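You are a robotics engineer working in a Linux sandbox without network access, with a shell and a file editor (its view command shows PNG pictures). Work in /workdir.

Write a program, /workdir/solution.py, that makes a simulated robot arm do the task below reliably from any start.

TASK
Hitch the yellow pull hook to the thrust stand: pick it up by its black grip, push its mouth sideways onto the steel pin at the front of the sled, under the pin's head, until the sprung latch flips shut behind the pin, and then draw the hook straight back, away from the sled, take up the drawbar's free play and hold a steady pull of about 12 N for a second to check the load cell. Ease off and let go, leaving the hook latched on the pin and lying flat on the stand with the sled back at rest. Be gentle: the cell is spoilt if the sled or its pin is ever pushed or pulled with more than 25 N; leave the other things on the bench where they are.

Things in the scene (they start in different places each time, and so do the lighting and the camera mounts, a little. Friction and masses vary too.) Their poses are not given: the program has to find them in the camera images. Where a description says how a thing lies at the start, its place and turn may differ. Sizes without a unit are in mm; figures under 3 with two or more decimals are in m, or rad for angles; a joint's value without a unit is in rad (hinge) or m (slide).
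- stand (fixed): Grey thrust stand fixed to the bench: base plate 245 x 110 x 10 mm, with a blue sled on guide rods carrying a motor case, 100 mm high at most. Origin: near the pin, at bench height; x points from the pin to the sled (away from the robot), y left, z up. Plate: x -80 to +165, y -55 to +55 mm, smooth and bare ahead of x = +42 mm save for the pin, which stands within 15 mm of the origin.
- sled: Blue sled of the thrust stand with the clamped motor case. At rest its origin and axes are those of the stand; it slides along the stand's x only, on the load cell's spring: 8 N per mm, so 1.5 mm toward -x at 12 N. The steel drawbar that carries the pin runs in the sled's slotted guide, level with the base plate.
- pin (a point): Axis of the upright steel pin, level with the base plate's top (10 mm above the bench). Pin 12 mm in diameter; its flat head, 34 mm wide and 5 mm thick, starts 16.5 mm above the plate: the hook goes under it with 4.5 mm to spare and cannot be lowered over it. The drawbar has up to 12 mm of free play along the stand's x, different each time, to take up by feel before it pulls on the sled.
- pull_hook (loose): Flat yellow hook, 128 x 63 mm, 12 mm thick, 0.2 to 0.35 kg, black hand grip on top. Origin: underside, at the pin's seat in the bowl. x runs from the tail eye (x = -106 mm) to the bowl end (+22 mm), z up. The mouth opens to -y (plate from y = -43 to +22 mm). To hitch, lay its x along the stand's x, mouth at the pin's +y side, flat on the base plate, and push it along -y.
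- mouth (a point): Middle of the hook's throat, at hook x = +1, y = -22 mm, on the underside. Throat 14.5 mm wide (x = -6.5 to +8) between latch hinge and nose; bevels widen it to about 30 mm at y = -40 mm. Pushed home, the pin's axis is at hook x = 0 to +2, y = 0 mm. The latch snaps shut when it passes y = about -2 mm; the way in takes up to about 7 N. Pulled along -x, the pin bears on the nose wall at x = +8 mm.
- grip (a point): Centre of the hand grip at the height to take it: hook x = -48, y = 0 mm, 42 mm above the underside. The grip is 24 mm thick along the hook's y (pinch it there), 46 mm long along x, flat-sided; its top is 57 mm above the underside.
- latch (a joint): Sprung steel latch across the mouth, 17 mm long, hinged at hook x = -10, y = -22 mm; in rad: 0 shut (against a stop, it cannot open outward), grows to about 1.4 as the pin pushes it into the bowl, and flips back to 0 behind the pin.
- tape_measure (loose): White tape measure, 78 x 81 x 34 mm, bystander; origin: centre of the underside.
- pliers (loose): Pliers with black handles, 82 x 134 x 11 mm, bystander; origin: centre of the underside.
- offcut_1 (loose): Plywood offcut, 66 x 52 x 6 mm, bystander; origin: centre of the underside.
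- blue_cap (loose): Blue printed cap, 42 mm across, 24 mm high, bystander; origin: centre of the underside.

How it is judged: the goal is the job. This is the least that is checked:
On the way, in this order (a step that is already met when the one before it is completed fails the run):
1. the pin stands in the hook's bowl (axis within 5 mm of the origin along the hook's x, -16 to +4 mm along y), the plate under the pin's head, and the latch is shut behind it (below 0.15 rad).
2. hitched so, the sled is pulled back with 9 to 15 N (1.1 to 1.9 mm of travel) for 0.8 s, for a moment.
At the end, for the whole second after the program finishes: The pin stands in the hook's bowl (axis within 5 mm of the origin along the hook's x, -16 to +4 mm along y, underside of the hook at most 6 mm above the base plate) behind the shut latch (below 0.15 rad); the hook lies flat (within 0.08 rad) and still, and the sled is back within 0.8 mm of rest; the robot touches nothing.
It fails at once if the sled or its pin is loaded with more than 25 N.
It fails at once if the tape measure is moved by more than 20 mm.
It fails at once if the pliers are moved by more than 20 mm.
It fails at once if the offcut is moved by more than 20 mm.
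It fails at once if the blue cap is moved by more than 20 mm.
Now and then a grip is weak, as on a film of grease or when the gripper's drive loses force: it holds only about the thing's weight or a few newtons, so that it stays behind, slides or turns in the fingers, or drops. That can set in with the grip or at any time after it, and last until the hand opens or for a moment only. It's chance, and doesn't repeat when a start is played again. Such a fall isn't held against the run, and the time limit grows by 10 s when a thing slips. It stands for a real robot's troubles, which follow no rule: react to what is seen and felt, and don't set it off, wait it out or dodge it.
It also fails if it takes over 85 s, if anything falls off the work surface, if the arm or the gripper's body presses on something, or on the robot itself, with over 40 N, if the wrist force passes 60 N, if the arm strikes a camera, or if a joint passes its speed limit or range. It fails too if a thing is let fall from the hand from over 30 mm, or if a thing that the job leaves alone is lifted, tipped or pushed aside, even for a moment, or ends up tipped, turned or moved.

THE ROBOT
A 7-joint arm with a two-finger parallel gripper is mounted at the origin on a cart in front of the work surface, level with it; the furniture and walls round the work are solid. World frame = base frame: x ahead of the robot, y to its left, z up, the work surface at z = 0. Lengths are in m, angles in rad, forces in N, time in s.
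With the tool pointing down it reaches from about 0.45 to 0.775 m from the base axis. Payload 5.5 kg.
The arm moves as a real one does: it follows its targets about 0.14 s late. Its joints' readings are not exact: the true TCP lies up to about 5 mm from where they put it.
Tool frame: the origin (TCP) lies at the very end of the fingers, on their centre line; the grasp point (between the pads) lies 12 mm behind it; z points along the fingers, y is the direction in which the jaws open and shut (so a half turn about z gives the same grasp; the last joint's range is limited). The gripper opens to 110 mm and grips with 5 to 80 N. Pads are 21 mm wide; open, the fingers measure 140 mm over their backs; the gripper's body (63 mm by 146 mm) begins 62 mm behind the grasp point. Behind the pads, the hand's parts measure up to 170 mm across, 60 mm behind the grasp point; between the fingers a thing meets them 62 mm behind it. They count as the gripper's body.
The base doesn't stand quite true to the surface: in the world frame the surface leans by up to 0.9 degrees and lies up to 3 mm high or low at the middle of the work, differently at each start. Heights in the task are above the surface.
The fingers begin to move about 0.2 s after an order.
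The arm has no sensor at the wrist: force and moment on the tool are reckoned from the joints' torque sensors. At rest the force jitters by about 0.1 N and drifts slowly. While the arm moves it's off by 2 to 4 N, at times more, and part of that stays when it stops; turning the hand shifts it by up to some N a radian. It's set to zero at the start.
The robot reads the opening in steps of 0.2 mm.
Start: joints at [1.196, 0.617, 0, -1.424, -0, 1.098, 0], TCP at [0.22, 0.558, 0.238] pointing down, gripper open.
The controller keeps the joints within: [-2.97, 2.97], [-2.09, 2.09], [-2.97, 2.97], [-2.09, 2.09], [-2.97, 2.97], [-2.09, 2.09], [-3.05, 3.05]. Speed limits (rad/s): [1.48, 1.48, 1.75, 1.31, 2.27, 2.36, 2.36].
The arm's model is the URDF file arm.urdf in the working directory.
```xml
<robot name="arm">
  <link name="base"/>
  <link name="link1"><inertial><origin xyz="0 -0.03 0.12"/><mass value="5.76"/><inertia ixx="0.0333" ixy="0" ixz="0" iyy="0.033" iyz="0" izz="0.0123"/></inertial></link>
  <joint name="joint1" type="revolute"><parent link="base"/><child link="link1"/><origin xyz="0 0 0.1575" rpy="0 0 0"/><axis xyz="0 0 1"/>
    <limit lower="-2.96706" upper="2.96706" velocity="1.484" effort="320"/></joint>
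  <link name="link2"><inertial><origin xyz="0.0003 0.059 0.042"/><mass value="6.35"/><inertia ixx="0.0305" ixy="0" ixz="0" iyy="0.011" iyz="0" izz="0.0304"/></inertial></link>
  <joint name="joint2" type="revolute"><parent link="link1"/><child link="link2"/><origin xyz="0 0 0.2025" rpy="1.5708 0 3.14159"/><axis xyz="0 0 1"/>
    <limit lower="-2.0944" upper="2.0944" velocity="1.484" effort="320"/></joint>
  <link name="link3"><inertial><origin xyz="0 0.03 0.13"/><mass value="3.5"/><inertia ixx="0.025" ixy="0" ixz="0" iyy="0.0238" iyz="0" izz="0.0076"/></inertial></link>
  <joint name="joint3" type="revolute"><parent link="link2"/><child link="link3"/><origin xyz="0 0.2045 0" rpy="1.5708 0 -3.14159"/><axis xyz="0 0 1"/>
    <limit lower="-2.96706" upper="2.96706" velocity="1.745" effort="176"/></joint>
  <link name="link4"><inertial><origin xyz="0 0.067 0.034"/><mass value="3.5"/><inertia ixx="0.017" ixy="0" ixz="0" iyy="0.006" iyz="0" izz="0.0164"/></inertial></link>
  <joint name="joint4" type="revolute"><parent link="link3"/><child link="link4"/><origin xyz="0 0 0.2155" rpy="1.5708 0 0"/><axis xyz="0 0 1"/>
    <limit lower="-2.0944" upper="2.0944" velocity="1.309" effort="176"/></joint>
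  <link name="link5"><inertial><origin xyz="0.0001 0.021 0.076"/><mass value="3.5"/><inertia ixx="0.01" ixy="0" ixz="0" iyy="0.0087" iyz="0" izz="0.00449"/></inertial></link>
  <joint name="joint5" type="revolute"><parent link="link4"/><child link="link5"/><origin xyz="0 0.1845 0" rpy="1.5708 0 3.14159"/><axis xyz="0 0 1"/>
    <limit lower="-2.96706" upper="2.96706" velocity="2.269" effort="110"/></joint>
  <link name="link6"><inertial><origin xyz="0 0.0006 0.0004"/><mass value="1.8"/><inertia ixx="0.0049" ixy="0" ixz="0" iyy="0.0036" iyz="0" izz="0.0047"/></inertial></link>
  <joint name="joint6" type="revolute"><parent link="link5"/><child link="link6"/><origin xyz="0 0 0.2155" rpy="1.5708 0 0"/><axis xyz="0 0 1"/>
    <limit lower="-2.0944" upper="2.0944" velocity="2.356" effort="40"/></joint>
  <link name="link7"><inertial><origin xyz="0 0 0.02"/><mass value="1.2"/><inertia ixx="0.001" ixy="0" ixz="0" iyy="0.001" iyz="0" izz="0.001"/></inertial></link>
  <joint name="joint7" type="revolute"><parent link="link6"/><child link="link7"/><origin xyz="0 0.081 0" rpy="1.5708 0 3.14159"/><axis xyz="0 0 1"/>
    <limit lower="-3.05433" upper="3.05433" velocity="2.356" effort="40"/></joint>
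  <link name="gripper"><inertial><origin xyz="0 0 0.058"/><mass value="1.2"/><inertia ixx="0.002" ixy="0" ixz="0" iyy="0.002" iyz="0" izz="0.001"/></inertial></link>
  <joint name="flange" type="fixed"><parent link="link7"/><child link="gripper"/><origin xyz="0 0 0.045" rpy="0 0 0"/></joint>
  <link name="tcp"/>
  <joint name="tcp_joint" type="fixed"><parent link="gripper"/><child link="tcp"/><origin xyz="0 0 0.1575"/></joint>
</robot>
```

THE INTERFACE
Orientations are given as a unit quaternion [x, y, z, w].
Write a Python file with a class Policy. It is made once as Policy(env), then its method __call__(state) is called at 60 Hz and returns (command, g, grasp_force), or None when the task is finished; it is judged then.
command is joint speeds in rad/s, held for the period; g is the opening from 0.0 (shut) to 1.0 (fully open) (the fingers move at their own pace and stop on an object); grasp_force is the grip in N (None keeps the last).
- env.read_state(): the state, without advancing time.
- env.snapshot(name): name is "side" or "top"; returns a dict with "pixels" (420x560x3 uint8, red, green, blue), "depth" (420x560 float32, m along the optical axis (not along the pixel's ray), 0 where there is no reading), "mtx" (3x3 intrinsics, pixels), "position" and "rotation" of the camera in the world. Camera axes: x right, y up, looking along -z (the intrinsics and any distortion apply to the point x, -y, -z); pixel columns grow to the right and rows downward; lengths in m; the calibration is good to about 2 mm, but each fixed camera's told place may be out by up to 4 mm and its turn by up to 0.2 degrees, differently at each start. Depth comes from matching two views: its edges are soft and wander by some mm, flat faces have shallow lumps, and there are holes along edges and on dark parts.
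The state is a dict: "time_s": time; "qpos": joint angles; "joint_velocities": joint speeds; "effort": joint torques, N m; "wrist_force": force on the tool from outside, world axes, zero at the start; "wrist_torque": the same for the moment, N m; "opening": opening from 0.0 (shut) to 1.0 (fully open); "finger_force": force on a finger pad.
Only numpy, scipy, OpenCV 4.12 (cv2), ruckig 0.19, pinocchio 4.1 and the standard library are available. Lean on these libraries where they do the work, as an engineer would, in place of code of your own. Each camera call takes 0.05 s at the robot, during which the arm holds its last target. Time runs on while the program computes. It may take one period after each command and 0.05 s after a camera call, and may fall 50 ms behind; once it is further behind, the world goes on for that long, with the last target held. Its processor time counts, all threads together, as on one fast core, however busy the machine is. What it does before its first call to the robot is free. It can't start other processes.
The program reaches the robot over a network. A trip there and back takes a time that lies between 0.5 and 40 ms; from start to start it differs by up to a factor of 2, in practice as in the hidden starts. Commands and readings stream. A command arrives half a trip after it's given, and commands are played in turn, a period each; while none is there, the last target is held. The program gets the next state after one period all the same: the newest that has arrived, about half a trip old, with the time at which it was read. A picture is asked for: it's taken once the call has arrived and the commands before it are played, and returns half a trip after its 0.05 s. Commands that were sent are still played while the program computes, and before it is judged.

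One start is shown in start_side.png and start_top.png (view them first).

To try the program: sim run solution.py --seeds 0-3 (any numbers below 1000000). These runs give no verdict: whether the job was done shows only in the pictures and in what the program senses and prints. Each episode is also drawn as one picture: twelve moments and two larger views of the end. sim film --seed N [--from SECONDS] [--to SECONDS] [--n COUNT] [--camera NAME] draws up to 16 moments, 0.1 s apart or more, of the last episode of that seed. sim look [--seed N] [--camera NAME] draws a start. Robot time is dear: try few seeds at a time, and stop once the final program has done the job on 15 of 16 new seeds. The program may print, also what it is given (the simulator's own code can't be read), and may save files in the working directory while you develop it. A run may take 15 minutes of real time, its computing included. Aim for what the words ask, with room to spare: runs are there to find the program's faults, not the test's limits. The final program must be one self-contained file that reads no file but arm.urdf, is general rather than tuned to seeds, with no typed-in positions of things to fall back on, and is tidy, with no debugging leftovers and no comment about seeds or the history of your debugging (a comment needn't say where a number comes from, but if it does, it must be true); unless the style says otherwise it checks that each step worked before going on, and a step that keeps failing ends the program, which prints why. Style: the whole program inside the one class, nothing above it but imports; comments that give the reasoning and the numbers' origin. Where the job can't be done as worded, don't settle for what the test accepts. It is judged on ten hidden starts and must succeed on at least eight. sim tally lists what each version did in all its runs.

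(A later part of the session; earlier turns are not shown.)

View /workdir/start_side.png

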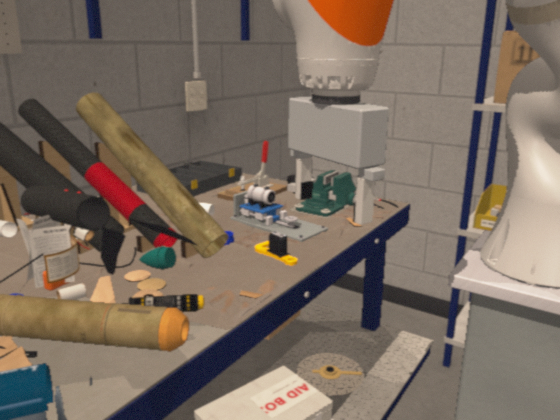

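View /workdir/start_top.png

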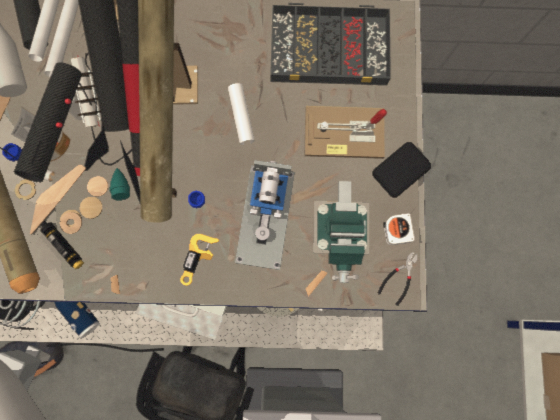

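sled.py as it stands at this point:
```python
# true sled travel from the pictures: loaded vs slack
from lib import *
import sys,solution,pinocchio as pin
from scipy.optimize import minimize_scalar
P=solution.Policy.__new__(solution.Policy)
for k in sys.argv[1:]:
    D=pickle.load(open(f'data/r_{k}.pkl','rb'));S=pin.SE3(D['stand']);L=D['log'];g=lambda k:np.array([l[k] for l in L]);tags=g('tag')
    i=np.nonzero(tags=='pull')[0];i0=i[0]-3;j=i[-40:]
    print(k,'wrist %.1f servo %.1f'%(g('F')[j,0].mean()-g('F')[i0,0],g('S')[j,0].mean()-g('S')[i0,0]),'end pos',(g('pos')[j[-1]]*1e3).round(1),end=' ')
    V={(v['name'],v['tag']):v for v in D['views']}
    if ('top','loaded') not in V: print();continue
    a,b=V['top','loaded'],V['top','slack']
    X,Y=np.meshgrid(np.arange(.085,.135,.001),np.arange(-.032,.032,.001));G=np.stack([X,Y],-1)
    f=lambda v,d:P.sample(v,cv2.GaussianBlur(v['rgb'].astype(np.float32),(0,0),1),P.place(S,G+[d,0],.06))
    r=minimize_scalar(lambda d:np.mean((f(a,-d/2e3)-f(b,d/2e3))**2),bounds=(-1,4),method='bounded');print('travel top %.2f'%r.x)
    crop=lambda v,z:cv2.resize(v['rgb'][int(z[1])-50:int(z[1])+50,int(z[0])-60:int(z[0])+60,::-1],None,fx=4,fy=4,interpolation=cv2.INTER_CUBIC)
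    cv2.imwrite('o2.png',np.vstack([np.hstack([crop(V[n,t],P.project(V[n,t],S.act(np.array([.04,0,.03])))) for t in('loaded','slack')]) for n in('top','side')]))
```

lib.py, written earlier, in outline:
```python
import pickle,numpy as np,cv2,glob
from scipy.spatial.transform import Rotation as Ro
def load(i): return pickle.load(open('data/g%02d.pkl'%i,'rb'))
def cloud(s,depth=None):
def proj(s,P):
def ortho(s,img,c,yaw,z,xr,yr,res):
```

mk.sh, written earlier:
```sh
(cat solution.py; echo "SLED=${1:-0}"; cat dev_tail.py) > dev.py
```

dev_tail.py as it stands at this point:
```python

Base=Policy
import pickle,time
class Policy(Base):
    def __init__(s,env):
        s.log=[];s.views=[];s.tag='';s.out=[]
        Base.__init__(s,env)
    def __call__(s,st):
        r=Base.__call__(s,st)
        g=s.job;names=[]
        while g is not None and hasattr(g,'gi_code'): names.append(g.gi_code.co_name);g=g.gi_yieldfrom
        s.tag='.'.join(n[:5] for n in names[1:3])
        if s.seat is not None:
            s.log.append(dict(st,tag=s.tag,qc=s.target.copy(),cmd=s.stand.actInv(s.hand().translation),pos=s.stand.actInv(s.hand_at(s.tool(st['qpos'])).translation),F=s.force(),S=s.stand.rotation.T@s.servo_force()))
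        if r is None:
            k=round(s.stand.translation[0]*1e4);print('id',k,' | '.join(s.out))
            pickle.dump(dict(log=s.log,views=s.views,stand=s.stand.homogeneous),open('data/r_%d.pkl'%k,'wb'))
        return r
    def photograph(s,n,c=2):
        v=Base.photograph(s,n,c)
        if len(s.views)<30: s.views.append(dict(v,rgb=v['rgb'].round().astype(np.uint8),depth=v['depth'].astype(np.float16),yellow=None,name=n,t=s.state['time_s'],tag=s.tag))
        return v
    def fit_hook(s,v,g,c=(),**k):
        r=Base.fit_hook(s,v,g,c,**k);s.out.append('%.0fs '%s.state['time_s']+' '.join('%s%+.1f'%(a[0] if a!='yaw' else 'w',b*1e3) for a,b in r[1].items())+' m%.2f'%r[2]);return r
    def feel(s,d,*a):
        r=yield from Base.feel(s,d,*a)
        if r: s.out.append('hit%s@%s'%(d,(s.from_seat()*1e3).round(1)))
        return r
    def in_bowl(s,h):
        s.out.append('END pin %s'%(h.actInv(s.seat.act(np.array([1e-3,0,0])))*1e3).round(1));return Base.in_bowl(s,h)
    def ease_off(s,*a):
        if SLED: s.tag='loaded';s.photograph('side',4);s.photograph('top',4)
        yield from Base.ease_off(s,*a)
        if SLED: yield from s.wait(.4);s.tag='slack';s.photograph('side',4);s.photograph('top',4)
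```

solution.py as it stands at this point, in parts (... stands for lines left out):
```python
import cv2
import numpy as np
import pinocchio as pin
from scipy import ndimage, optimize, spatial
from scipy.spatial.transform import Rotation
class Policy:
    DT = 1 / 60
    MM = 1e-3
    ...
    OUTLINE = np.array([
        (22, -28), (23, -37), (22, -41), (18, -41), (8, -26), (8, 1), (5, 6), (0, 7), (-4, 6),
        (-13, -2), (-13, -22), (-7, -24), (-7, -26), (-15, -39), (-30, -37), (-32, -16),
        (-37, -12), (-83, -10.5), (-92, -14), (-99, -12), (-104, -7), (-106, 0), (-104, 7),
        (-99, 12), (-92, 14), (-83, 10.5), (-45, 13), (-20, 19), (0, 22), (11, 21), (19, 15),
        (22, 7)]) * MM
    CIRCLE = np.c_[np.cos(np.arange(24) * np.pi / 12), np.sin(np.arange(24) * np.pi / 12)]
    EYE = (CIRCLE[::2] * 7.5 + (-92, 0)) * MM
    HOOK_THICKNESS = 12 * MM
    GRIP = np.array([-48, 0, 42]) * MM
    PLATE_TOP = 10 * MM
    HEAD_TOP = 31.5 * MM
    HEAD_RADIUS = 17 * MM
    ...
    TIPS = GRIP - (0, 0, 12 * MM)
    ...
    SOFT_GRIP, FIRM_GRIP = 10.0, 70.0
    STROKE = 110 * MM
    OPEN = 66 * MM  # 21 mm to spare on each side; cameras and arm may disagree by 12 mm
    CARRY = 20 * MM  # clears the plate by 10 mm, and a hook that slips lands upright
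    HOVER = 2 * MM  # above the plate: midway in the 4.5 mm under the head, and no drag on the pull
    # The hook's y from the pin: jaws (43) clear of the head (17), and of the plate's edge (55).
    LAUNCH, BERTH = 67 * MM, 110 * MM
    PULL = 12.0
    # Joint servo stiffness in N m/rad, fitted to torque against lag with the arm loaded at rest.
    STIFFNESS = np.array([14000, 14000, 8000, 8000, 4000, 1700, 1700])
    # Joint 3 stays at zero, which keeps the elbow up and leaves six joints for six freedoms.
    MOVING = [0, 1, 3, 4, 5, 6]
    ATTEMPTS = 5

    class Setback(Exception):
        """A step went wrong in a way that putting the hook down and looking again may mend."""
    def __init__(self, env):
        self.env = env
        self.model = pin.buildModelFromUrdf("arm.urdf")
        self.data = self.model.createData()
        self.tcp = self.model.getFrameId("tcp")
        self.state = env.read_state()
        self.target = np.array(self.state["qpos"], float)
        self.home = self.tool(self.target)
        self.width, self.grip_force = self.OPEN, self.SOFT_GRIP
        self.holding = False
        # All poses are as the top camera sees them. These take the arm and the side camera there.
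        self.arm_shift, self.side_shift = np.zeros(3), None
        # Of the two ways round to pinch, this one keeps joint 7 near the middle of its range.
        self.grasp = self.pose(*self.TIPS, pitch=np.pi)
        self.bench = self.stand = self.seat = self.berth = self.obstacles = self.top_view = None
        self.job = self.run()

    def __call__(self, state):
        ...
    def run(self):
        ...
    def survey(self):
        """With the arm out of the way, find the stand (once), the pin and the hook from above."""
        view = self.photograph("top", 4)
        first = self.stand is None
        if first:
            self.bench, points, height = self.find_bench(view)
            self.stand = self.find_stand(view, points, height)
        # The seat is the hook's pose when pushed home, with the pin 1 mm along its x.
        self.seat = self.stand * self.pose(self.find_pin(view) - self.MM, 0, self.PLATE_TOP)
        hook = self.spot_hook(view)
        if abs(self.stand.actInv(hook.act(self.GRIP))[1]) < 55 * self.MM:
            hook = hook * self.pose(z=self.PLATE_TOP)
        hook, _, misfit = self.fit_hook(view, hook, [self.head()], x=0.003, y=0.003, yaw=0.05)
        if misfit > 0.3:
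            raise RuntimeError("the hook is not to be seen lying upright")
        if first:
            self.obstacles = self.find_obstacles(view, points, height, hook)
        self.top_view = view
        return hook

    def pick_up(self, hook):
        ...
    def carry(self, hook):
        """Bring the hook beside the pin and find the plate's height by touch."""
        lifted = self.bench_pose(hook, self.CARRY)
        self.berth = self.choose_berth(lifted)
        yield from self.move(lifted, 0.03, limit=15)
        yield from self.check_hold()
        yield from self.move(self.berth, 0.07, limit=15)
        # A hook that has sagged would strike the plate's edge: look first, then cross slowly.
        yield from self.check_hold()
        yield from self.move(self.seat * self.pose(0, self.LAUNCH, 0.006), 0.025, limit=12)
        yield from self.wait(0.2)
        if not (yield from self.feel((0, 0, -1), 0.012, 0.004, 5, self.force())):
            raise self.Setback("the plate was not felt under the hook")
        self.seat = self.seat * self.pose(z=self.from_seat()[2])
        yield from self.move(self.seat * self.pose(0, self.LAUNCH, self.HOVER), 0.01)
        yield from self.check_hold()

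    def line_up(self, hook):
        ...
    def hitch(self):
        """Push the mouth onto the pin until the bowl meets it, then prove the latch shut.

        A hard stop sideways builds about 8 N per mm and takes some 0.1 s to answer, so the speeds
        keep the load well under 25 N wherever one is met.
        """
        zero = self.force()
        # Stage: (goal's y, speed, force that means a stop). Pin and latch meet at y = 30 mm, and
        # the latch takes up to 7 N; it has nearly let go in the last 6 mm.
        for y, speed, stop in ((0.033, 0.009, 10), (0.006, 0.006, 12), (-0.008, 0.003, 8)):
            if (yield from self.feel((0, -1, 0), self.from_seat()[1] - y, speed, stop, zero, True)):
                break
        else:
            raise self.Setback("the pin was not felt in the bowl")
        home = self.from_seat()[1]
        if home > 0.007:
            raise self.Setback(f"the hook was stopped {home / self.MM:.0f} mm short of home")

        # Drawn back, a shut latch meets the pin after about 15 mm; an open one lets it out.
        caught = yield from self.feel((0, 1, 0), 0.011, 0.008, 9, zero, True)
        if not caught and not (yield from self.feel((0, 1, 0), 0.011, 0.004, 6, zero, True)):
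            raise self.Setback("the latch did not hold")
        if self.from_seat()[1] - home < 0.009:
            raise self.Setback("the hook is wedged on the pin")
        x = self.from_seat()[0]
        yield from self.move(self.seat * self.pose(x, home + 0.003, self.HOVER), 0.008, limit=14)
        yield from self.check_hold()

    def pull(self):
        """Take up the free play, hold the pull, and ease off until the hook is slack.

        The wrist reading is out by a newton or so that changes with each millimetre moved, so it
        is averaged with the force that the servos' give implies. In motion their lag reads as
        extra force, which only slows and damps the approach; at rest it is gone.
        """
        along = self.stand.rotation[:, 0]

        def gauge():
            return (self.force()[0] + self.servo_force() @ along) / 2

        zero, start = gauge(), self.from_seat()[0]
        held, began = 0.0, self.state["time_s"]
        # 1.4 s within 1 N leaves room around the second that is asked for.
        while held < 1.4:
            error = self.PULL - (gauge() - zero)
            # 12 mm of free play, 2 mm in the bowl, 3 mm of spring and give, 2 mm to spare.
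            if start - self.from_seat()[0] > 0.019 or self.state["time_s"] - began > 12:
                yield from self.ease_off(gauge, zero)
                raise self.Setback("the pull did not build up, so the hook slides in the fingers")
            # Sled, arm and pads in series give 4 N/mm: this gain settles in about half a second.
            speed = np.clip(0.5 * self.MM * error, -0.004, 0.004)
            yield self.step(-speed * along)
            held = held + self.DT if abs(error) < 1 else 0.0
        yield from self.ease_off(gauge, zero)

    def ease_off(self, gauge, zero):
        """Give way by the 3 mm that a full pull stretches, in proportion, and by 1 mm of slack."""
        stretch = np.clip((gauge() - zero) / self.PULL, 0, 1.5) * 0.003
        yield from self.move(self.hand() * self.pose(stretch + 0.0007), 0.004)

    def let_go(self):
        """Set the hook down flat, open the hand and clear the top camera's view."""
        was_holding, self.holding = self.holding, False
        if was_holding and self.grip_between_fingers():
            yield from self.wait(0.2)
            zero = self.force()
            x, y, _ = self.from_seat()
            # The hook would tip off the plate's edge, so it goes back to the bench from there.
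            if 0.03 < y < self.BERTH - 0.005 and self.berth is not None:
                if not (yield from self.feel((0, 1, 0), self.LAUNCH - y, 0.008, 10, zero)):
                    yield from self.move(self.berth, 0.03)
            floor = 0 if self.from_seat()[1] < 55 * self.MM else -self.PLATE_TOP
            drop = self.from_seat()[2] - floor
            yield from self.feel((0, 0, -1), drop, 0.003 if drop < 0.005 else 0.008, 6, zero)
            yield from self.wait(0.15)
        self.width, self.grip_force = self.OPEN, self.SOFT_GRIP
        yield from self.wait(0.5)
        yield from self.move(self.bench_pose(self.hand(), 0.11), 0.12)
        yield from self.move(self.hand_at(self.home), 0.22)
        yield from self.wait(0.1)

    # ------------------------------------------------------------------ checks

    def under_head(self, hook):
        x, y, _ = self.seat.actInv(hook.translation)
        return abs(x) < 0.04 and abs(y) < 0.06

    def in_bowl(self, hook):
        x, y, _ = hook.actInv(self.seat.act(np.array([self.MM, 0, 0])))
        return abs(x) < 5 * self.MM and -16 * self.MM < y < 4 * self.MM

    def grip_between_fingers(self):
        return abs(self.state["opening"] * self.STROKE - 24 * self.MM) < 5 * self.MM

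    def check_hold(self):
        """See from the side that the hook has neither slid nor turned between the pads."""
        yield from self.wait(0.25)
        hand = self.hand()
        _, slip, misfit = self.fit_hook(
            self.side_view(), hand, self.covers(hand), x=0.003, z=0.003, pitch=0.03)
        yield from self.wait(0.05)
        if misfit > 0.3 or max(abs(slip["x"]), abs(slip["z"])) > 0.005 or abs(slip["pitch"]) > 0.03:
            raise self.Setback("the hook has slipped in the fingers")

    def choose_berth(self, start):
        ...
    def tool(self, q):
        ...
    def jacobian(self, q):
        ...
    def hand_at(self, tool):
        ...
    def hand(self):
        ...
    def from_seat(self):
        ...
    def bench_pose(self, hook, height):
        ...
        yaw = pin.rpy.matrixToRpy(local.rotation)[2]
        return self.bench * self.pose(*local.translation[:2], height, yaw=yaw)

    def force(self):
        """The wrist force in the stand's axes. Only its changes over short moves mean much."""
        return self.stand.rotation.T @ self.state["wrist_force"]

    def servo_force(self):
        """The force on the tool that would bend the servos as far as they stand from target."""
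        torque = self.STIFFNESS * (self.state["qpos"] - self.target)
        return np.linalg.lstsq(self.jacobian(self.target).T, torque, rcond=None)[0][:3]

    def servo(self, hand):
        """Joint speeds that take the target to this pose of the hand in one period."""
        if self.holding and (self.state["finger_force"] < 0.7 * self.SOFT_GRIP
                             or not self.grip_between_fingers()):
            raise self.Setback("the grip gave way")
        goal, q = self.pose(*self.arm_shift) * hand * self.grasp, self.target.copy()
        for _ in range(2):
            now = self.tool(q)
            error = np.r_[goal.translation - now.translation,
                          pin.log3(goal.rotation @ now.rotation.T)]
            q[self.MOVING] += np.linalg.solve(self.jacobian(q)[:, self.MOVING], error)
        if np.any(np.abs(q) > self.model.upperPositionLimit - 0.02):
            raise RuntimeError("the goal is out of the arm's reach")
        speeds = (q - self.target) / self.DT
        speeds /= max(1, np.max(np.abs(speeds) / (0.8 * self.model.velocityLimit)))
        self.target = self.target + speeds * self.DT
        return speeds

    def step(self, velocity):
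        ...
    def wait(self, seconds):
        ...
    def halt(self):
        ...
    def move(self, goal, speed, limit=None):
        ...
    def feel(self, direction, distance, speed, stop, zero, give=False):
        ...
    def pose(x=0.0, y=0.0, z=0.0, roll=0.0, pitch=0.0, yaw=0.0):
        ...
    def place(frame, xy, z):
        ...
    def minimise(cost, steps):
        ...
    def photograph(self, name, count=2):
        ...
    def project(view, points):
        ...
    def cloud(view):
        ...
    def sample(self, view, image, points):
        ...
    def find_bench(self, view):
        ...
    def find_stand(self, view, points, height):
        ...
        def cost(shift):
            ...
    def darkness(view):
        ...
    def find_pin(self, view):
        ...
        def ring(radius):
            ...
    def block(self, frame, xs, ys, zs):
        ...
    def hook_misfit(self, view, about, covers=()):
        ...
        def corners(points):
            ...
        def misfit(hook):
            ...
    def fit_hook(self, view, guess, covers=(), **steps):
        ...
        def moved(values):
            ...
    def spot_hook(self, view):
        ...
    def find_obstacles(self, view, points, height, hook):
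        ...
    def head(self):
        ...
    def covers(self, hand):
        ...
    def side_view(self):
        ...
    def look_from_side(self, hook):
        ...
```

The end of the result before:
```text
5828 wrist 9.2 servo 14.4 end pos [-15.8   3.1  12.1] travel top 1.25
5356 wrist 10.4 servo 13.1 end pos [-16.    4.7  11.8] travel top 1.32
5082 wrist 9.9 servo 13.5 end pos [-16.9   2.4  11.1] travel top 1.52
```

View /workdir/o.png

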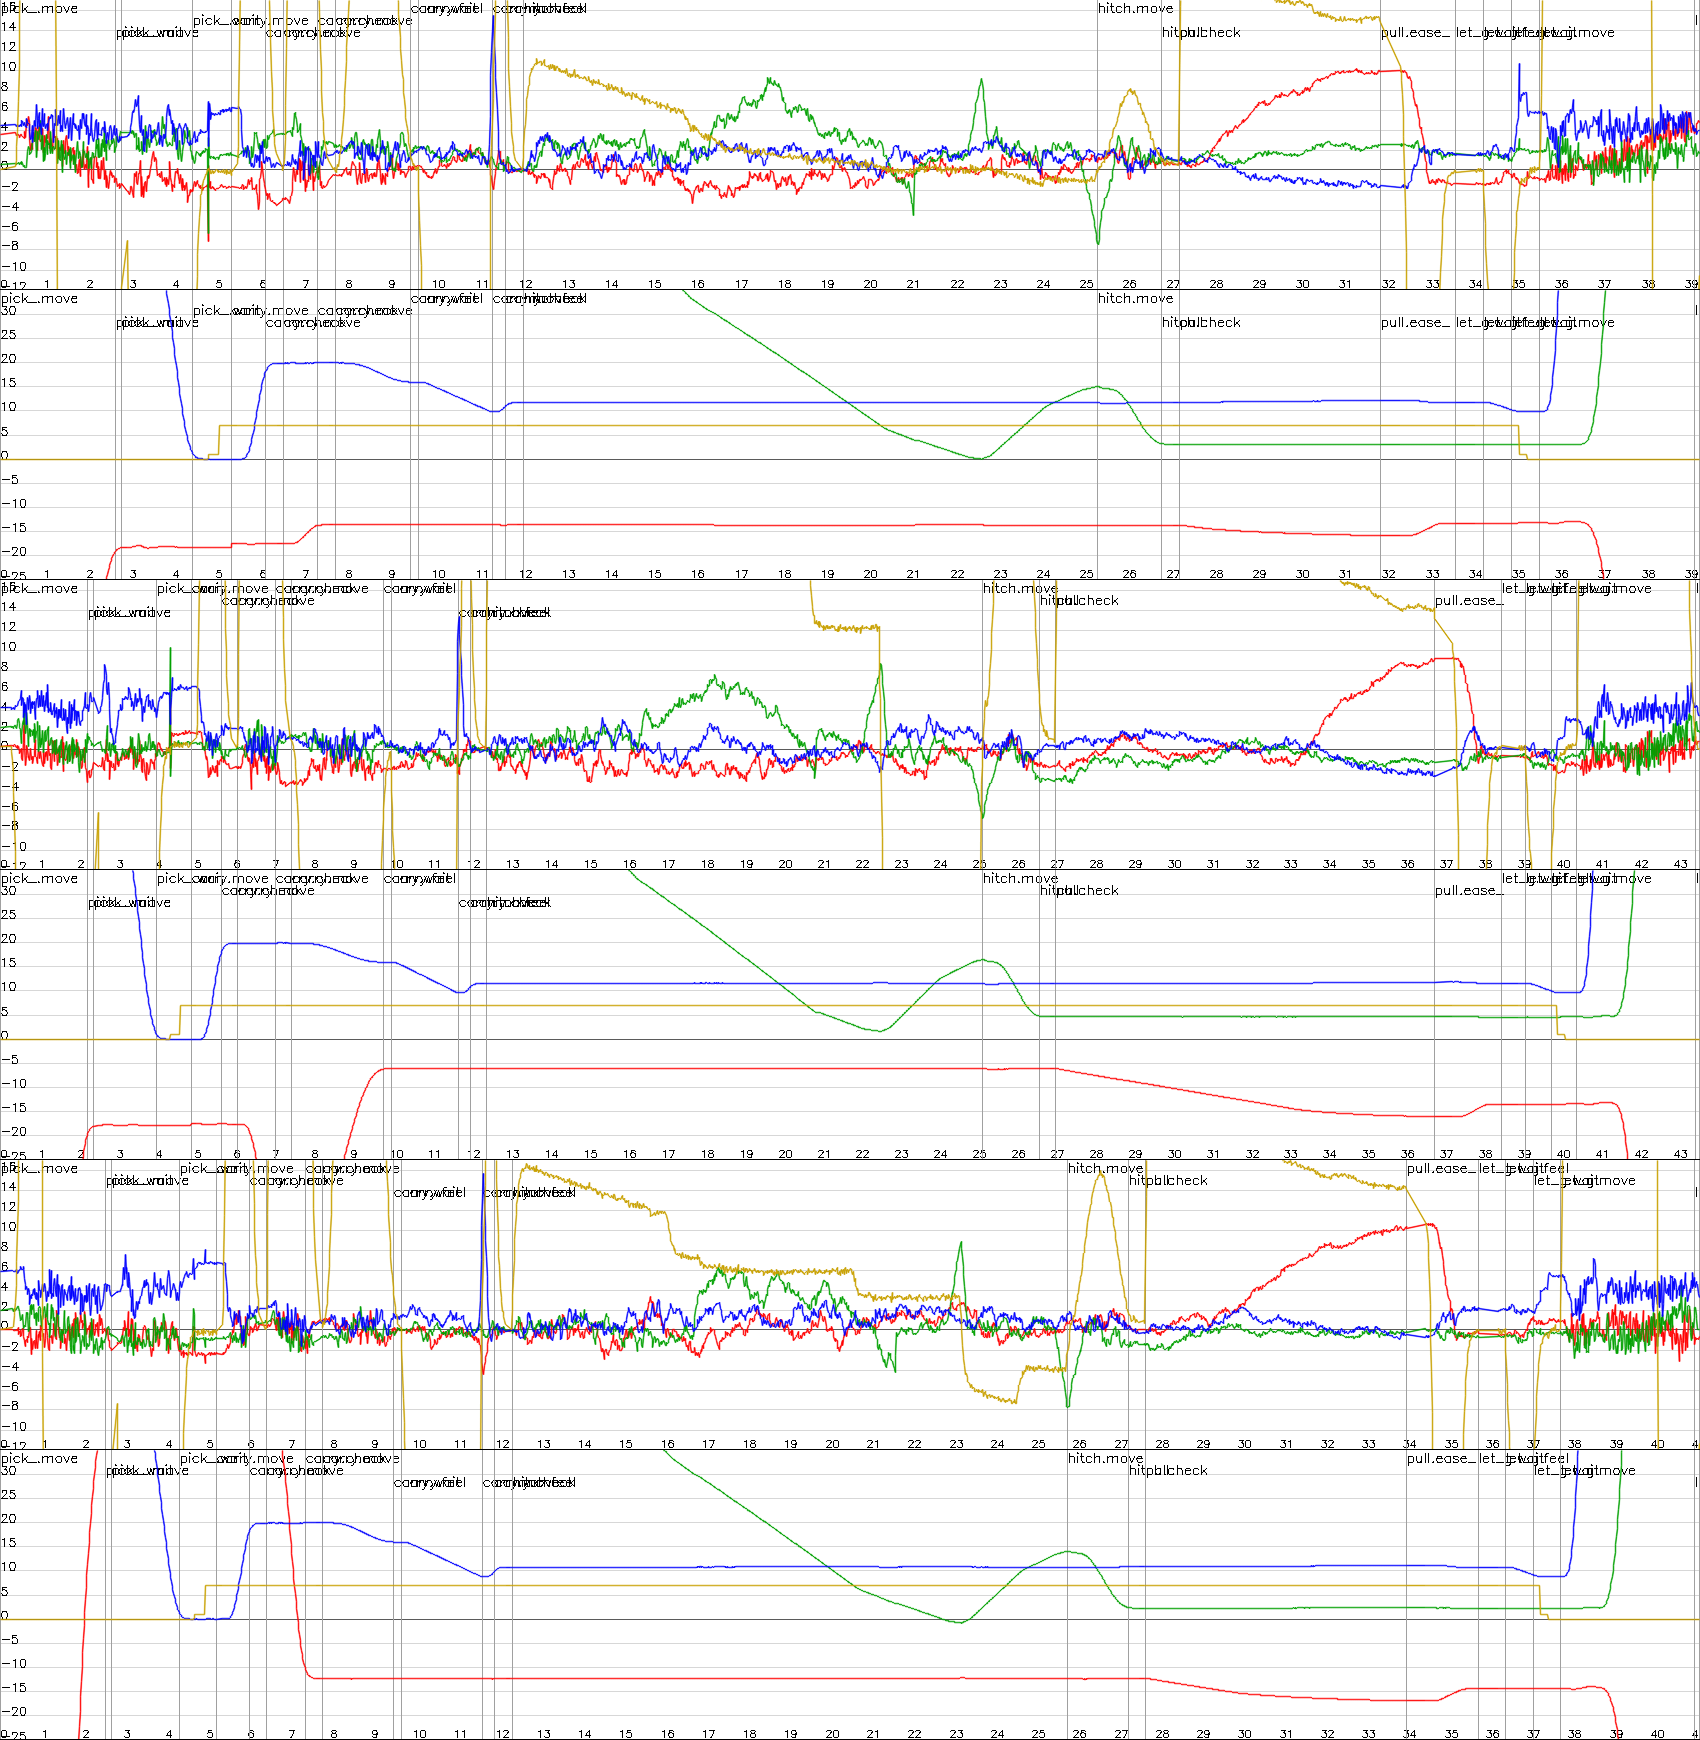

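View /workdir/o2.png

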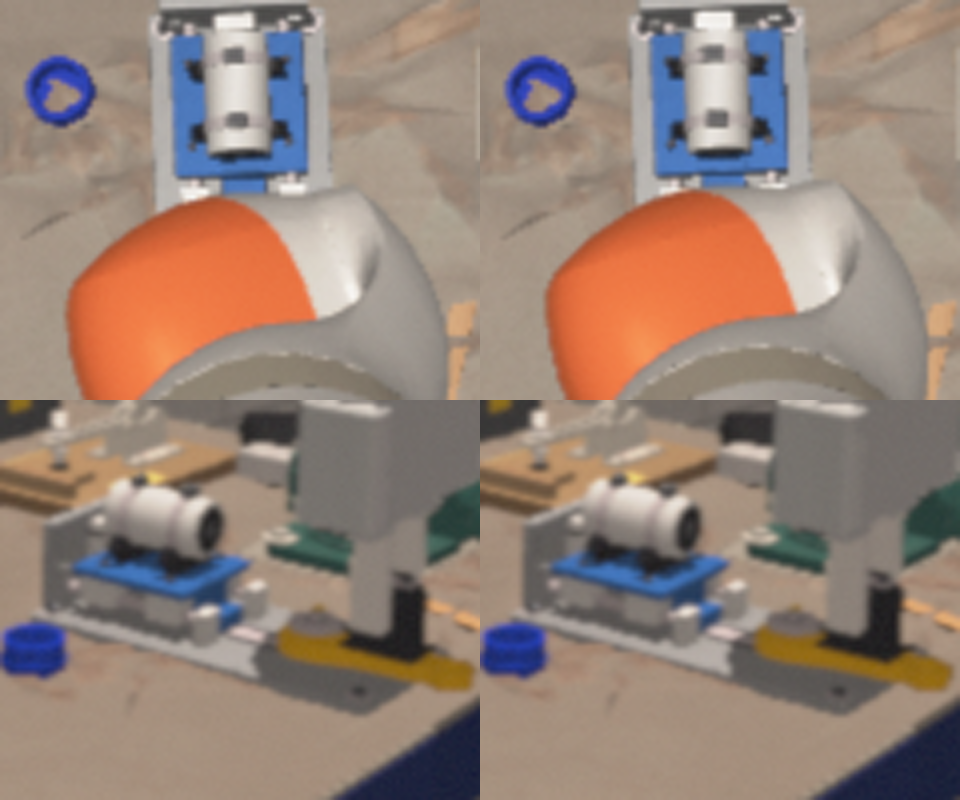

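```bash
cd /workdir; python - <<'E'
s=open('solution.py').read()
a=s.index('    def pull(self):');b=s.index('    # ------------------------------------------------------------------ checks')
s=s[:a]+'''    def pull(self):
        """Take up the free play, hold the pull, and ease off until the hook is slack.

        The wrist reading is out by a newton or so that changes with each millimetre moved, so it
        is averaged with the force that the servos' give implies. That holds only at rest, so the
        pull is trimmed in small steps with a pause after each.
        """
        def gauge():
            return (self.force()[0] + self.servo_force()[0]) / 2

        def give_way(force):
            yield from self.move(self.hand() * self.pose(force / self.PULL_RATE), 0.004)
            yield from self.wait(0.35)

        wrist_zero, zero = self.force(), gauge()
        try:
            # 12 mm of free play, 2 mm in the bowl, 2 mm of spring and give, 2 mm to spare.
            if not (yield from self.feel((-1, 0, 0), 0.018, 0.004, 8, wrist_zero)):
                raise self.Setback("no pull built up, so the hook slides in the fingers")
            yield from self.wait(0.35)
            for _ in range(6):
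                # 1.4 s within 1.2 N leaves room around the second and the 9 to 15 N asked for.
                for _ in range(round(1.4 / self.DT)):
                    excess = gauge() - zero - self.PULL
                    if abs(excess) > 1.2:
                        break
                    yield np.zeros(7)
                else:
                    break
                yield from give_way(max(excess, -6))
            else:
                raise self.Setback("the pull would not stay steady")
        except self.Setback:
            self.holding = False
            yield from self.wait(0.35)
            yield from give_way(np.clip(gauge() - zero, 0, 15))
            raise
        # A little further than the spring asks, which leaves the pin loose in the bowl.
        yield from give_way(self.PULL + 3)

    def let_go(self):
        """Set the hook down flat, open the hand and clear the top camera's view."""
        self.holding = False
        if self.width == 0 and self.state["opening"] * self.STROKE > 15 * self.MM:
            yield from self.wait(0.2)
            zero, y = self.force(), self.from_seat()[1]
            # Left halfway, the hook would tip off the plate's edge or be flicked off by the
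            # latch's spring, so it goes back to the bench, unless the latch proves to hold it.
            if not self.latched and y < self.BERTH - 0.005:
                if not (yield from self.feel((0, 1, 0), self.LAUNCH - y, 0.012, 9, zero)):
                    yield from self.move(self.berth, 0.03)
            _, y, z = self.from_seat()
            drop = z if y < self.LAUNCH else z + self.PLATE_TOP
            yield from self.feel((0, 0, -1), drop, 0.003 if drop < 0.005 else 0.01, 6, zero)
            yield from self.wait(0.15)
        self.width, self.grip_force = self.OPEN, self.SOFT_GRIP
        yield from self.wait(0.5)
        yield from self.move(self.bench_pose(self.hand(), 0.11), 0.12)
        yield from self.move(self.hand_at(self.home), 0.22)
        yield from self.wait(0.1)

'''+s[b:]
a=s.index('    def servo_force');b=s.index('    def servo(self')
s=s[:a]+'''    def servo_force(self):
        """The force at the bowl, in the stand's axes, that explains the arm's lag at rest."""
        jacobian, tool = self.jacobian(self.target), self.tool(self.target)
        lever = self.hand().translation + self.arm_shift - tool.translation
        bowl = self.stand.rotation.T @ (jacobian[:3] - pin.skew(lever) @ jacobian[3:])
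        compliance = (bowl / self.STIFFNESS) @ bowl.T
        return np.linalg.solve(compliance, bowl @ (self.state["qpos"] - self.target))

'''+s[b:]
s=s.replace('''    PULL = 12.0
''','''    PULL = 12.0
    PULL_RATE = 4.2 / MM  # N/m of the cell's spring, the arm and the pads in series, as measured
''')
s=s.replace("        self.holding = False\n        # All","        self.holding = self.latched = False\n        # All")
s=s.replace('''        x = self.from_seat()[0]
        yield from self.move(self.seat''','''        self.latched = True
        x = self.from_seat()[0]
        yield from self.move(self.seat''')
s=s.replace("        self.berth = self.choose_berth(lifted)\n","")
s=s.replace("        self.top_view = view\n","        self.berth, self.top_view = self.choose_berth(hook), view\n")
s=s.replace('''        lifted = self.bench_pose(hook, self.CARRY)
        yield from self.move(lifted,''','''        yield from self.move(self.bench_pose(hook, self.CARRY),''')
s=s.replace('abs(slip["pitch"]) > 0.03','abs(slip["pitch"]) > 0.04')
open('solution.py','w').write(s)
d=open('dev_tail.py').read()
d=d.replace("S=s.stand.rotation.T@s.servo_force()","S=s.servo_force()")
a=d.index('    def ease_off')
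d=d[:a]+'''    def move(s,goal,speed,limit=None):
        last=s.tag=='pull' and np.linalg.norm(goal.translation-s.hand().translation)>.0035
        if last and SLED: s.tag='loaded';s.photograph('top',4)
        yield from Base.move(s,goal,speed,limit)
        if last and SLED: yield from s.wait(.4);s.tag='slack';s.photograph('top',4)
'''
d=d.replace("r=Base.fit_hook(s,v,g,c,**k);","r=Base.fit_hook(s,v,g,c,**k);s.views[-1].setdefault('fits',[]).append((g.homogeneous,list(c),k,v['position']));")
open('dev_tail.py','w').write(d)
E
sed -i "s/i0=i\[0\]-3/i0=np.nonzero(tags=='pull.feel')[0][0]-1/; /crop/d" sled.py
sh mk.sh 1; sim run dev.py --seeds 4-9 | tee last.txt;  python sled.py $(grep -oP '^\s+id \K\d+' last.txt)
```

```text
seed 4: ran (41.1 s, 0.26 s of it while the program computed)
  peaks (forces smoothed over 0.04 s; joint_speed as a share of its limit): {'wrist_N': 13.16, 'joint_speed': 0.49}
  printed:
    The hook is latched, the cell checked and the hand clear.
    id 4943 0s x-0.2 y+1.7 w+35.1 m0.02 | 3s x+2.8 z+2.0 m0.05 | 3s x+0.1 z+0.0 m0.05 | 5s y-0.5 m0.06 | 6s x+0.5 z-1.0 p+2.4 m0.02 | 8s x+0.7 z-0.8 p+1.3 m0.02 | hit(0, 0, -1)@[-0.1 67.  -0.9] | 12s x+0.6 z-0.9 p-1.2 m0.03 | hit(0, -1, 0)@[0.  0.4 2. ] | hit(0, 1, 0)@[-0.1 15.   1.9] | 27s x+1.0 z-1.3 p-0.8 m0.03 | hit(-1, 0, 0)@[-7.7  3.5  2.1] | 40s x+0.0 y-1.8 w-37.1 m0.02 | END pin [ 2.1 -1.6  0. ]
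seed 5: ran (40.36 s, 0.17 s of it while the program computed)
  peaks (forces smoothed over 0.04 s; joint_speed as a share of its limit): {'wrist_N': 14.27, 'joint_speed': 0.51}
  printed:
    The hook is latched, the cell checked and the hand clear.
    id 5701 0s x-1.8 y+0.3 w+54.2 m0.02 | 3s x-2.1 z+3.7 m0.08 | 3s x+0.6 z-0.4 m0.08 | 5s y-1.9 m0.07 | 6s x+1.7 z-1.4 p+20.0 m0.04 | 7s x+1.2 z-1.2 p+16.5 m0.04 | hit(0, 0, -1)@[-0.1 67.  -0.3] | 12s x+0.2 z-1.1 p+3.9 m0.04 | hit(0, -1, 0)@[-0. -0.  2.] | hit(0, 1, 0)@[-0.1 14.6  1.9] | 27s x-0.2 z-1.1 p-7.0 m0.04 | hit(-1, 0, 0)@[-3.4  3.   2.2] | 39s x-1.1 y-0.6 w-43.0 m0.04 | END pin [ 2.4 -2.2 -0. ]
seed 6: ran (41.03 s, 0.18 s of it while the program computed)
  peaks (forces smoothed over 0.04 s; joint_speed as a share of its limit): {'wrist_N': 13.85, 'joint_speed': 0.49}
  printed:
    The hook is latched, the cell checked and the hand clear.
    id 5536 0s x-1.3 y+1.7 w+15.5 m0.03 | 2s x-0.9 z+6.2 m0.07 | 2s x-0.2 z+0.0 m0.07 | 5s y-2.4 m0.07 | 6s x+1.9 z-1.7 p+6.0 m0.04 | 8s x+0.5 z-0.8 p+9.1 m0.04 | hit(0, 0, -1)@[-0.1 67.  -0.7] | 12s x-0.1 z-0.5 p+5.0 m0.04 | hit(0, -1, 0)@[0.  0.7 2. ] | hit(0, 1, 0)@[-0.1 15.4  1.8] | 27s x-0.8 z-0.2 p+4.4 m0.03 | hit(-1, 0, 0)@[-5.5  3.8  2.2] | 39s x+0.3 y-2.0 w-40.3 m0.03 | END pin [ 2.5 -1.8  0. ]
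seed 7: ran (43.48 s, 0.17 s of it while the program computed)
  peaks (forces smoothed over 0.04 s; joint_speed as a share of its limit): {'wrist_N': 14.06, 'joint_speed': 0.49}
  printed:
    The hook is latched, the cell checked and the hand clear.
    id 5405 0s x+0.3 y+0.8 w-30.1 m0.03 | 3s x-0.6 z+3.9 m0.08 | 3s x+0.0 z+0.0 m0.08 | 5s y-2.9 m0.08 | 6s x+1.3 z-1.3 p+8.8 m0.04 | 7s x+1.8 z-1.4 p+15.8 m0.03 | hit(0, 0, -1)@[-0.1 67.  -0.2] | 12s x+1.9 z-1.5 p+12.0 m0.03 | hit(0, -1, 0)@[-0.7 -1.9  2. ] | hit(0, 1, 0)@[-0.8 12.9  1.9] | 28s x+1.2 z-1.1 p+7.2 m0.02 | hit(-1, 0, 0)@[-14.3   1.2   2.2] | 42s x-2.3 y-1.0 w+36.0 m0.03 | END pin [ 2.8 -2.7  0. ]
seed 8: ran (44.58 s, 0.18 s of it while the program computed)
  peaks (forces smoothed over 0.04 s; joint_speed as a share of its limit): {'wrist_N': 13.33, 'joint_speed': 0.5}
  printed:
    The hook is latched, the cell checked and the hand clear.
    id 4959 0s x-2.1 y+1.0 w+51.1 m0.03 | 3s x-3.5 z+7.2 m0.11 | 3s x+0.0 z-0.1 m0.11 | 5s y-3.5 m0.12 | 7s x+0.1 z-1.3 p+15.1 m0.10 | 9s x+1.4 z-1.0 p+5.3 m0.02 | hit(0, 0, -1)@[-0.1 67.  -1.1] | 13s x+0.9 z-0.8 p+11.0 m0.02 | hit(0, -1, 0)@[-1.1 -1.2  2. ] | hit(0, 1, 0)@[-1.2 13.6  1.9] | 29s x-0.3 z-0.7 p+4.2 m0.02 | hit(-1, 0, 0)@[-14.4   1.8   2.2] | 43s x+0.1 y-1.5 w-3.7 m0.03 | END pin [ 2.4 -2.3 -0. ]
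seed 9: ran (42.12 s, 0.22 s of it while the program computed)
  peaks (forces smoothed over 0.04 s; joint_speed as a share of its limit): {'wrist_N': 13.83, 'joint_speed': 0.49}
  printed:
    The hook is latched, the cell checked and the hand clear.
    id 5841 0s x-0.2 y+0.9 w+26.9 m0.03 | 3s x-1.5 z-6.6 m0.06 | 3s x-0.2 z+0.1 m0.06 | 5s y+0.0 m0.06 | 6s x+0.5 z-1.2 p+7.1 m0.04 | 8s x+0.4 z-2.0 p+0.0 m0.03 | hit(0, 0, -1)@[-0.1 67.  -0.5] | 13s x-0.1 z-1.9 p+4.7 m0.03 | hit(0, -1, 0)@[-0. -0.  2.] | hit(0, 1, 0)@[-0.1 14.6  1.8] | 28s x+0.2 z-2.1 p+1.2 m0.03 | hit(-1, 0, 0)@[-7.6  3.   2.2] | 40s x-0.2 y-0.5 w-37.2 m0.03 | END pin [ 2.5 -2.1  0. ]
seed 4 drawn, picture: /workdir/pics/film_22_4.png
seed 5 drawn, picture: /workdir/pics/film_22_5.png
seed 6 drawn, picture: /workdir/pics/film_22_6.png
seed 7 drawn, picture: /workdir/pics/film_22_7.png
seed 8 drawn, picture: /workdir/pics/film_22_8.png
seed 9 drawn, picture: /workdir/pics/film_22_9.png
6 run
4943 wrist 12.2 servo 11.2 end pos [-16.8   3.6  11.5] travel top 1.54
5701 wrist 10.2 servo 12.3 end pos [-16.4   3.   12.3] travel top 1.81
5536 wrist 11.2 servo 11.9 end pos [-17.    3.8  11.9] travel top 1.79
5405 wrist 11.4 servo 12.2 end pos [-16.9   1.3  12.3] travel top 1.56
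4959 wrist 11.8 servo 11.6 end pos [-17.3   1.9  11.5] travel top 1.47
5841 wrist 10.5 servo 11.8 end pos [-16.   3.  12.] travel top 1.62
```

```bash
cd /workdir; cat > p2.py <<'E'
from lib import *
import sys
for k in sys.argv[1:]:
    D=pickle.load(open(f'data/r_{k}.pkl','rb'));L=D['log'];g=lambda k:np.array([l[k] for l in L]);tags=g('tag')
    i=np.nonzero(tags=='pull.feel')[0];j=np.nonzero(tags=='pull')[0][-5]
    lag=(g('pos')-g('cmd'))[i,0]*1e3;x=g('pos')[i,0]*1e3
    c=np.polyfit(x[-18:-4],lag[-18:-4],1);base=lag[12:max(14,len(i)-34)].min() if len(i)>48 else .56
    x0=(base-c[1])/c[0];print(k,'hand travel after contact %.2f'%(x0-g('pos')[j,0]*1e3),'hold s',round((tags=='pull').sum()/60,2),len(i))
E
python p2.py $(grep -oP '^\s+id \K\d+' last.txt)
cat >> dev_tail.py <<'E'

Logged=Policy
# stand id -> (tag, delay, duration (None: until the hand opens), slack width mm)
FAULTS={5526:('carry.move',0,None,24.6),5828:('carry.move',1.1,.25,25),5356:('carry.feel',.1,.3,25),5082:('hitch.feel',5,None,24.6),4943:('pull.feel',.5,None,24.6),5701:('hitch.feel',.3,None,60)}
class Policy(Logged):
    t0=None;over=False;n=0
    def __call__(s,st):
        f=None
        if INJECT and s.stand is not None:
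            f=next((v for k,v in FAULTS.items() if abs(k-s.stand.translation[0]*1e4)<6),None)
        if f and s.t0 is None and s.tag==f[0]:
            s.n+=1
            if s.n>f[1]*60: s.t0=st['time_s'];print('fault at',s.t0)
        on=s.t0 is not None and not s.over
        if on and (s.width>0 or (f[2] and st['time_s']>s.t0+f[2]+.6)): s.over=True;on=False
        if on and f[3]<30: st=dict(st,finger_force=70.,opening=24/110)
        r=Logged.__call__(s,st)
        if r and on and not (f[2] and st['time_s']>s.t0+f[2]): r=(r[0],f[3]/110,r[2])
        return r
E
echo '(cat solution.py; echo "SLED=${1:-0};INJECT=${2:-0}"; cat dev_tail.py) > dev.py' > mk.sh
sh mk.sh 0 1; sim run dev.py --seeds 0-5 | tee last.txt
```

```text
4943 hand travel after contact 1.87 hold s 1.4 133
5701 hand travel after contact 2.03 hold s 1.4 72
5536 hand travel after contact 1.99 hold s 1.4 103
5405 hand travel after contact 2.06 hold s 1.4 225
4959 hand travel after contact 1.96 hold s 1.4 221
5841 hand travel after contact 2.00 hold s 1.4 133
seed 0: ran (52.76 s, 0.42 s of it while the program computed)
  peaks (forces smoothed over 0.04 s; joint_speed as a share of its limit): {'wrist_N': 13.6, 'joint_speed': 0.49}
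  printed:
    fault at 5.4667
    At 6.5 s: the hook has slipped in the fingers.
    The hook is latched, the cell checked and the hand clear.
    id 5526 0s x-0.1 y-0.7 w+37.8 m0.03 | 3s x-3.6 z-1.6 m0.07 | 3s x-0.0 z-0.0 m0.07 | 5s y-3.0 m0.07 | 6s x+0.4 z-20.1 p+6.0 m0.08 | 12s x+0.0 y-0.7 w+40.1 m0.03 | 18s y+1.9 m0.07 | 19s x+0.1 z-0.4 p+8.9 m0.05 | 20s x+0.8 z-1.6 p+10.7 m0.05 | hit(0, 0, -1)@[-0.1 66.9 -0.3] | 24s x+1.3 z-1.8 p+7.8 m0.04 | hit(0, -1, 0)@[-0.1 -0.2  2. ] | hit(0, 1, 0)@[-0.2 14.4  1.9] | 40s x+0.4 z-1.5 p+10.8 m0.03 | hit(-1, 0, 0)@[-6.5  2.8  2.2] | 51s x-1.4 y-0.7 w-62.7 m0.02 | END pin [ 2.2 -1.9  0. ]
seed 1: ran (78.96 s, 0.73 s of it while the program computed)
  peaks (forces smoothed over 0.04 s; joint_speed as a share of its limit): {'wrist_N': 23.71, 'joint_speed': 0.51}
  printed:
    fault at 6.95
    At 7.7 s: the hook has slipped in the fingers.
    At 18.6 s: the hook has slipped in the fingers.
    At 30.9 s: the hand met something on its way.
    The hook is latched, the cell checked and the hand clear.
    id 5828 0s x+0.8 y+0.5 w-53.5 m0.02 | 3s x-2.7 z+5.3 m0.06 | 3s x+0.1 z-0.1 m0.06 | 5s y+1.7 m0.06 | 6s x+0.8 z-1.0 p+0.2 m0.03 | 8s x-1.8 z-19.7 p-21.7 m0.07 | hit(0, 0, -1)@[  0.  110.1  10. ] | 12s x-0.4 y-0.3 w+59.0 m0.03 | 17s y-2.8 m0.04 | 18s x+1.0 z-20.8 p-20.8 m0.07 | 25s x+0.3 y-1.9 w+56.0 m0.03 | 30s y+0.0 m0.05 | 36s x-2.0 y-0.2 w+43.7 m0.03 | 41s y-0.1 m0.04 | 42s x+1.6 z-0.4 p-3.2 m0.03 | 43s x+2.2 z-0.2 p+8.6 m0.03 | hit(0, 0, -1)@[-0.  67.  -2.4] | 48s x+1.8 z-0.2 p-4.4 m0.03 | hit(0, -1, 0)@[-0.4 -4.6  1.9] | hit(0, 1, 0)@[-0.5 10.2  1.8] | 65s x+1.0 z-0.2 p-7.5 m0.03 | hit(-1, 0, 0)@[-3.7 -1.6  2.2] | hit(0, 0, -1)@[-3.1 -1.6  0.6] | 77s x-2.6 y-0.1 w+60.0 m0.04 | END pin [ 2.7 -1.6 -0. ]
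seed 2: ran (57.81 s, 0.44 s of it while the program computed)
  peaks (forces smoothed over 0.04 s; joint_speed as a share of its limit): {'wrist_N': 31.07, 'joint_speed': 0.45}
  printed:
    fault at 10.2333
    At 11.2 s: the hook has slipped in the fingers.
    The hook is latched, the cell checked and the hand clear.
    id 5356 0s x+2.0 y+2.2 w-51.3 m0.03 | 2s x-0.3 z-1.7 m0.07 | 2s x-0.0 z-0.1 m0.07 | 5s y+1.9 m0.10 | 6s x+2.1 z-1.3 p+18.0 m0.05 | 7s x+0.8 z-0.7 p+17.0 m0.05 | hit(0, 0, -1)@[-0. 67.  5.] | 11s x+1.1 z-6.9 p+16.8 m0.04 | 18s x-0.6 y+2.0 w-23.3 m0.02 | 23s y-1.1 m0.08 | 24s x+2.3 z-1.5 p+9.0 m0.05 | 25s x+1.3 z-1.4 p+15.1 m0.05 | hit(0, 0, -1)@[-0.1 66.9 -0.1] | 30s x+1.9 z-1.6 p+14.5 m0.05 | hit(0, -1, 0)@[0.  0.6 2. ] | hit(0, 1, 0)@[-0.1 15.3  1.8] | 45s x+2.0 z-1.9 p+0.5 m0.04 | hit(-1, 0, 0)@[-10.5   3.6   2.1] | 56s x-1.0 y-0.4 w-31.5 m0.02 | END pin [ 1.7 -2.1 -0. ]
seed 3: ran (66.08 s, 0.38 s of it while the program computed)
  peaks (forces smoothed over 0.04 s; joint_speed as a share of its limit): {'wrist_N': 12.59, 'joint_speed': 0.5}
  printed:
    fault at 17.475
    At 35.8 s: no pull built up, so the hook slides in the fingers.
    The hook is latched, the cell checked and the hand clear.
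    id 5082 0s x-0.6 y+1.7 w+33.4 m0.02 | 3s x+0.4 z+1.2 m0.07 | 3s x+0.7 z+0.2 m0.06 | 5s y-5.4 m0.06 | 6s x+1.7 z-1.2 p+18.4 m0.04 | 8s x+1.9 z-0.8 p+8.8 m0.04 | hit(0, 0, -1)@[-0.1 67.  -1.2] | 12s x+1.4 z-0.1 p+3.7 m0.04 | hit(0, -1, 0)@[ 0.  -3.1  2. ] | hit(0, 1, 0)@[ 0.  16.3  2.1] | 30s x+4.5 z-2.5 p+9.6 m0.03 | 41s x-1.5 y-0.2 w+60.0 m0.03 | 46s y+2.4 m0.04 | 48s x-0.4 z-0.3 p-3.2 m0.04 | hit(0, -1, 0)@[-0.   2.1  2. ] | hit(0, 1, 0)@[-0.2 16.8  1.8] | 53s x-0.2 z-0.4 p+8.8 m0.03 | hit(-1, 0, 0)@[-6.3  5.2  2.2] | 64s x-2.5 y-0.6 w+43.3 m0.03 | END pin [ 2.7 -2.1  0. ]
seed 4: ran (62.99 s, 0.4 s of it while the program computed)
  peaks (forces smoothed over 0.04 s; joint_speed as a share of its limit): {'wrist_N': 13.63, 'joint_speed': 0.49}
  printed:
    fault at 27.7333
    At 32.7 s: no pull built up, so the hook slides in the fingers.
    The hook is latched, the cell checked and the hand clear.
    id 4943 0s x-0.2 y+1.7 w+35.1 m0.02 | 3s x+2.8 z+2.0 m0.05 | 3s x+0.1 z+0.0 m0.05 | 5s y-0.5 m0.06 | 6s x+0.5 z-1.0 p+2.4 m0.02 | 8s x+0.7 z-0.8 p+1.3 m0.02 | hit(0, 0, -1)@[-0.1 67.  -0.9] | 12s x+0.6 z-0.9 p-1.2 m0.03 | hit(0, -1, 0)@[0.  0.4 2. ] | hit(0, 1, 0)@[-0.1 15.   1.9] | 27s x+1.0 z-1.3 p-0.8 m0.03 | 38s x+0.9 y+0.5 w-32.8 m0.02 | 43s y+3.6 m0.04 | 45s x-0.9 z-0.5 p+4.3 m0.03 | hit(0, -1, 0)@[0. 4. 2.] | hit(0, 1, 0)@[-0.1 18.7  1.9] | 50s x-1.0 z-0.6 p+0.2 m0.03 | hit(-1, 0, 0)@[-7.1  7.1  2.2] | 61s x+0.0 y-1.7 w-40.1 m0.02 | END pin [ 2.1 -1.5  0. ]
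seed 5: ran (87.97 s, 0.88 s of it while the program computed)
  peaks (forces smoothed over 0.04 s; joint_speed as a share of its limit): {'wrist_N': 13.3, 'joint_speed': 0.67}
  printed:
    fault at 12.4167
    At 12.6 s: the grip gave way.
    At 27.1 s: the hook has slipped in the fingers.
    At 41.7 s: the hook has slipped in the fingers.
    The hook is latched, the cell checked and the hand clear.
    id 5701 0s x-1.8 y+0.3 w+54.2 m0.02 | 3s x-2.1 z+3.7 m0.08 | 3s x+0.6 z-0.4 m0.08 | 5s y-1.9 m0.07 | 6s x+1.7 z-1.4 p+19.6 m0.04 | 8s x+0.7 z-1.2 p+13.8 m0.04 | hit(0, 0, -1)@[-0.1 67.  -0.4] | 12s x+0.5 z-1.3 p+6.5 m0.05 | hit(0, 0, -1)@[1.0e-01 1.1e+02 1.2e+00] | 20s x-1.1 y+0.9 w+46.8 m0.05 | 26s y-1.2 m0.09 | 27s x+2.4 z-0.8 p+56.8 m0.03 | 35s x-0.8 y-0.2 w-50.1 m0.03 | 40s y-0.2 m0.10 | 42s x+1.5 z-20.0 p+2.8 m0.09 | 48s x-0.8 y+0.1 w+70.6 m0.03 | 54s y+0.0 m0.10 | 55s x+1.8 z-2.2 p+0.9 m0.04 | 55s x+2.6 z-1.8 p+6.7 m0.04 | hit(0, 0, -1)@[-0.1 67.  -0.3] | 60s x+2.3 z-2.0 p+8.9 m0.04 | hit(0, -1, 0)@[-0.  -1.4  2. ] | hit(0, 1, 0)@[-0.1 13.2  1.9] | 75s x+0.8 z-2.0 p-5.4 m0.03 | hit(-1, 0, 0)@[-4.   1.6  2.2] | 86s x-0.9 y-0.8 w-45.7 m0.04 | END pin [ 2.2 -1.9  0. ]
seed 0 drawn, picture: /workdir/pics/film_28_0.png
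seed 1 drawn, picture: /workdir/pics/film_28_1.png
seed 2 drawn, picture: /workdir/pics/film_28_2.png
seed 3 drawn, picture: /workdir/pics/film_28_3.png
seed 4 drawn, picture: /workdir/pics/film_28_4.png
seed 5 drawn, picture: /workdir/pics/film_28_5.png
6 run
```

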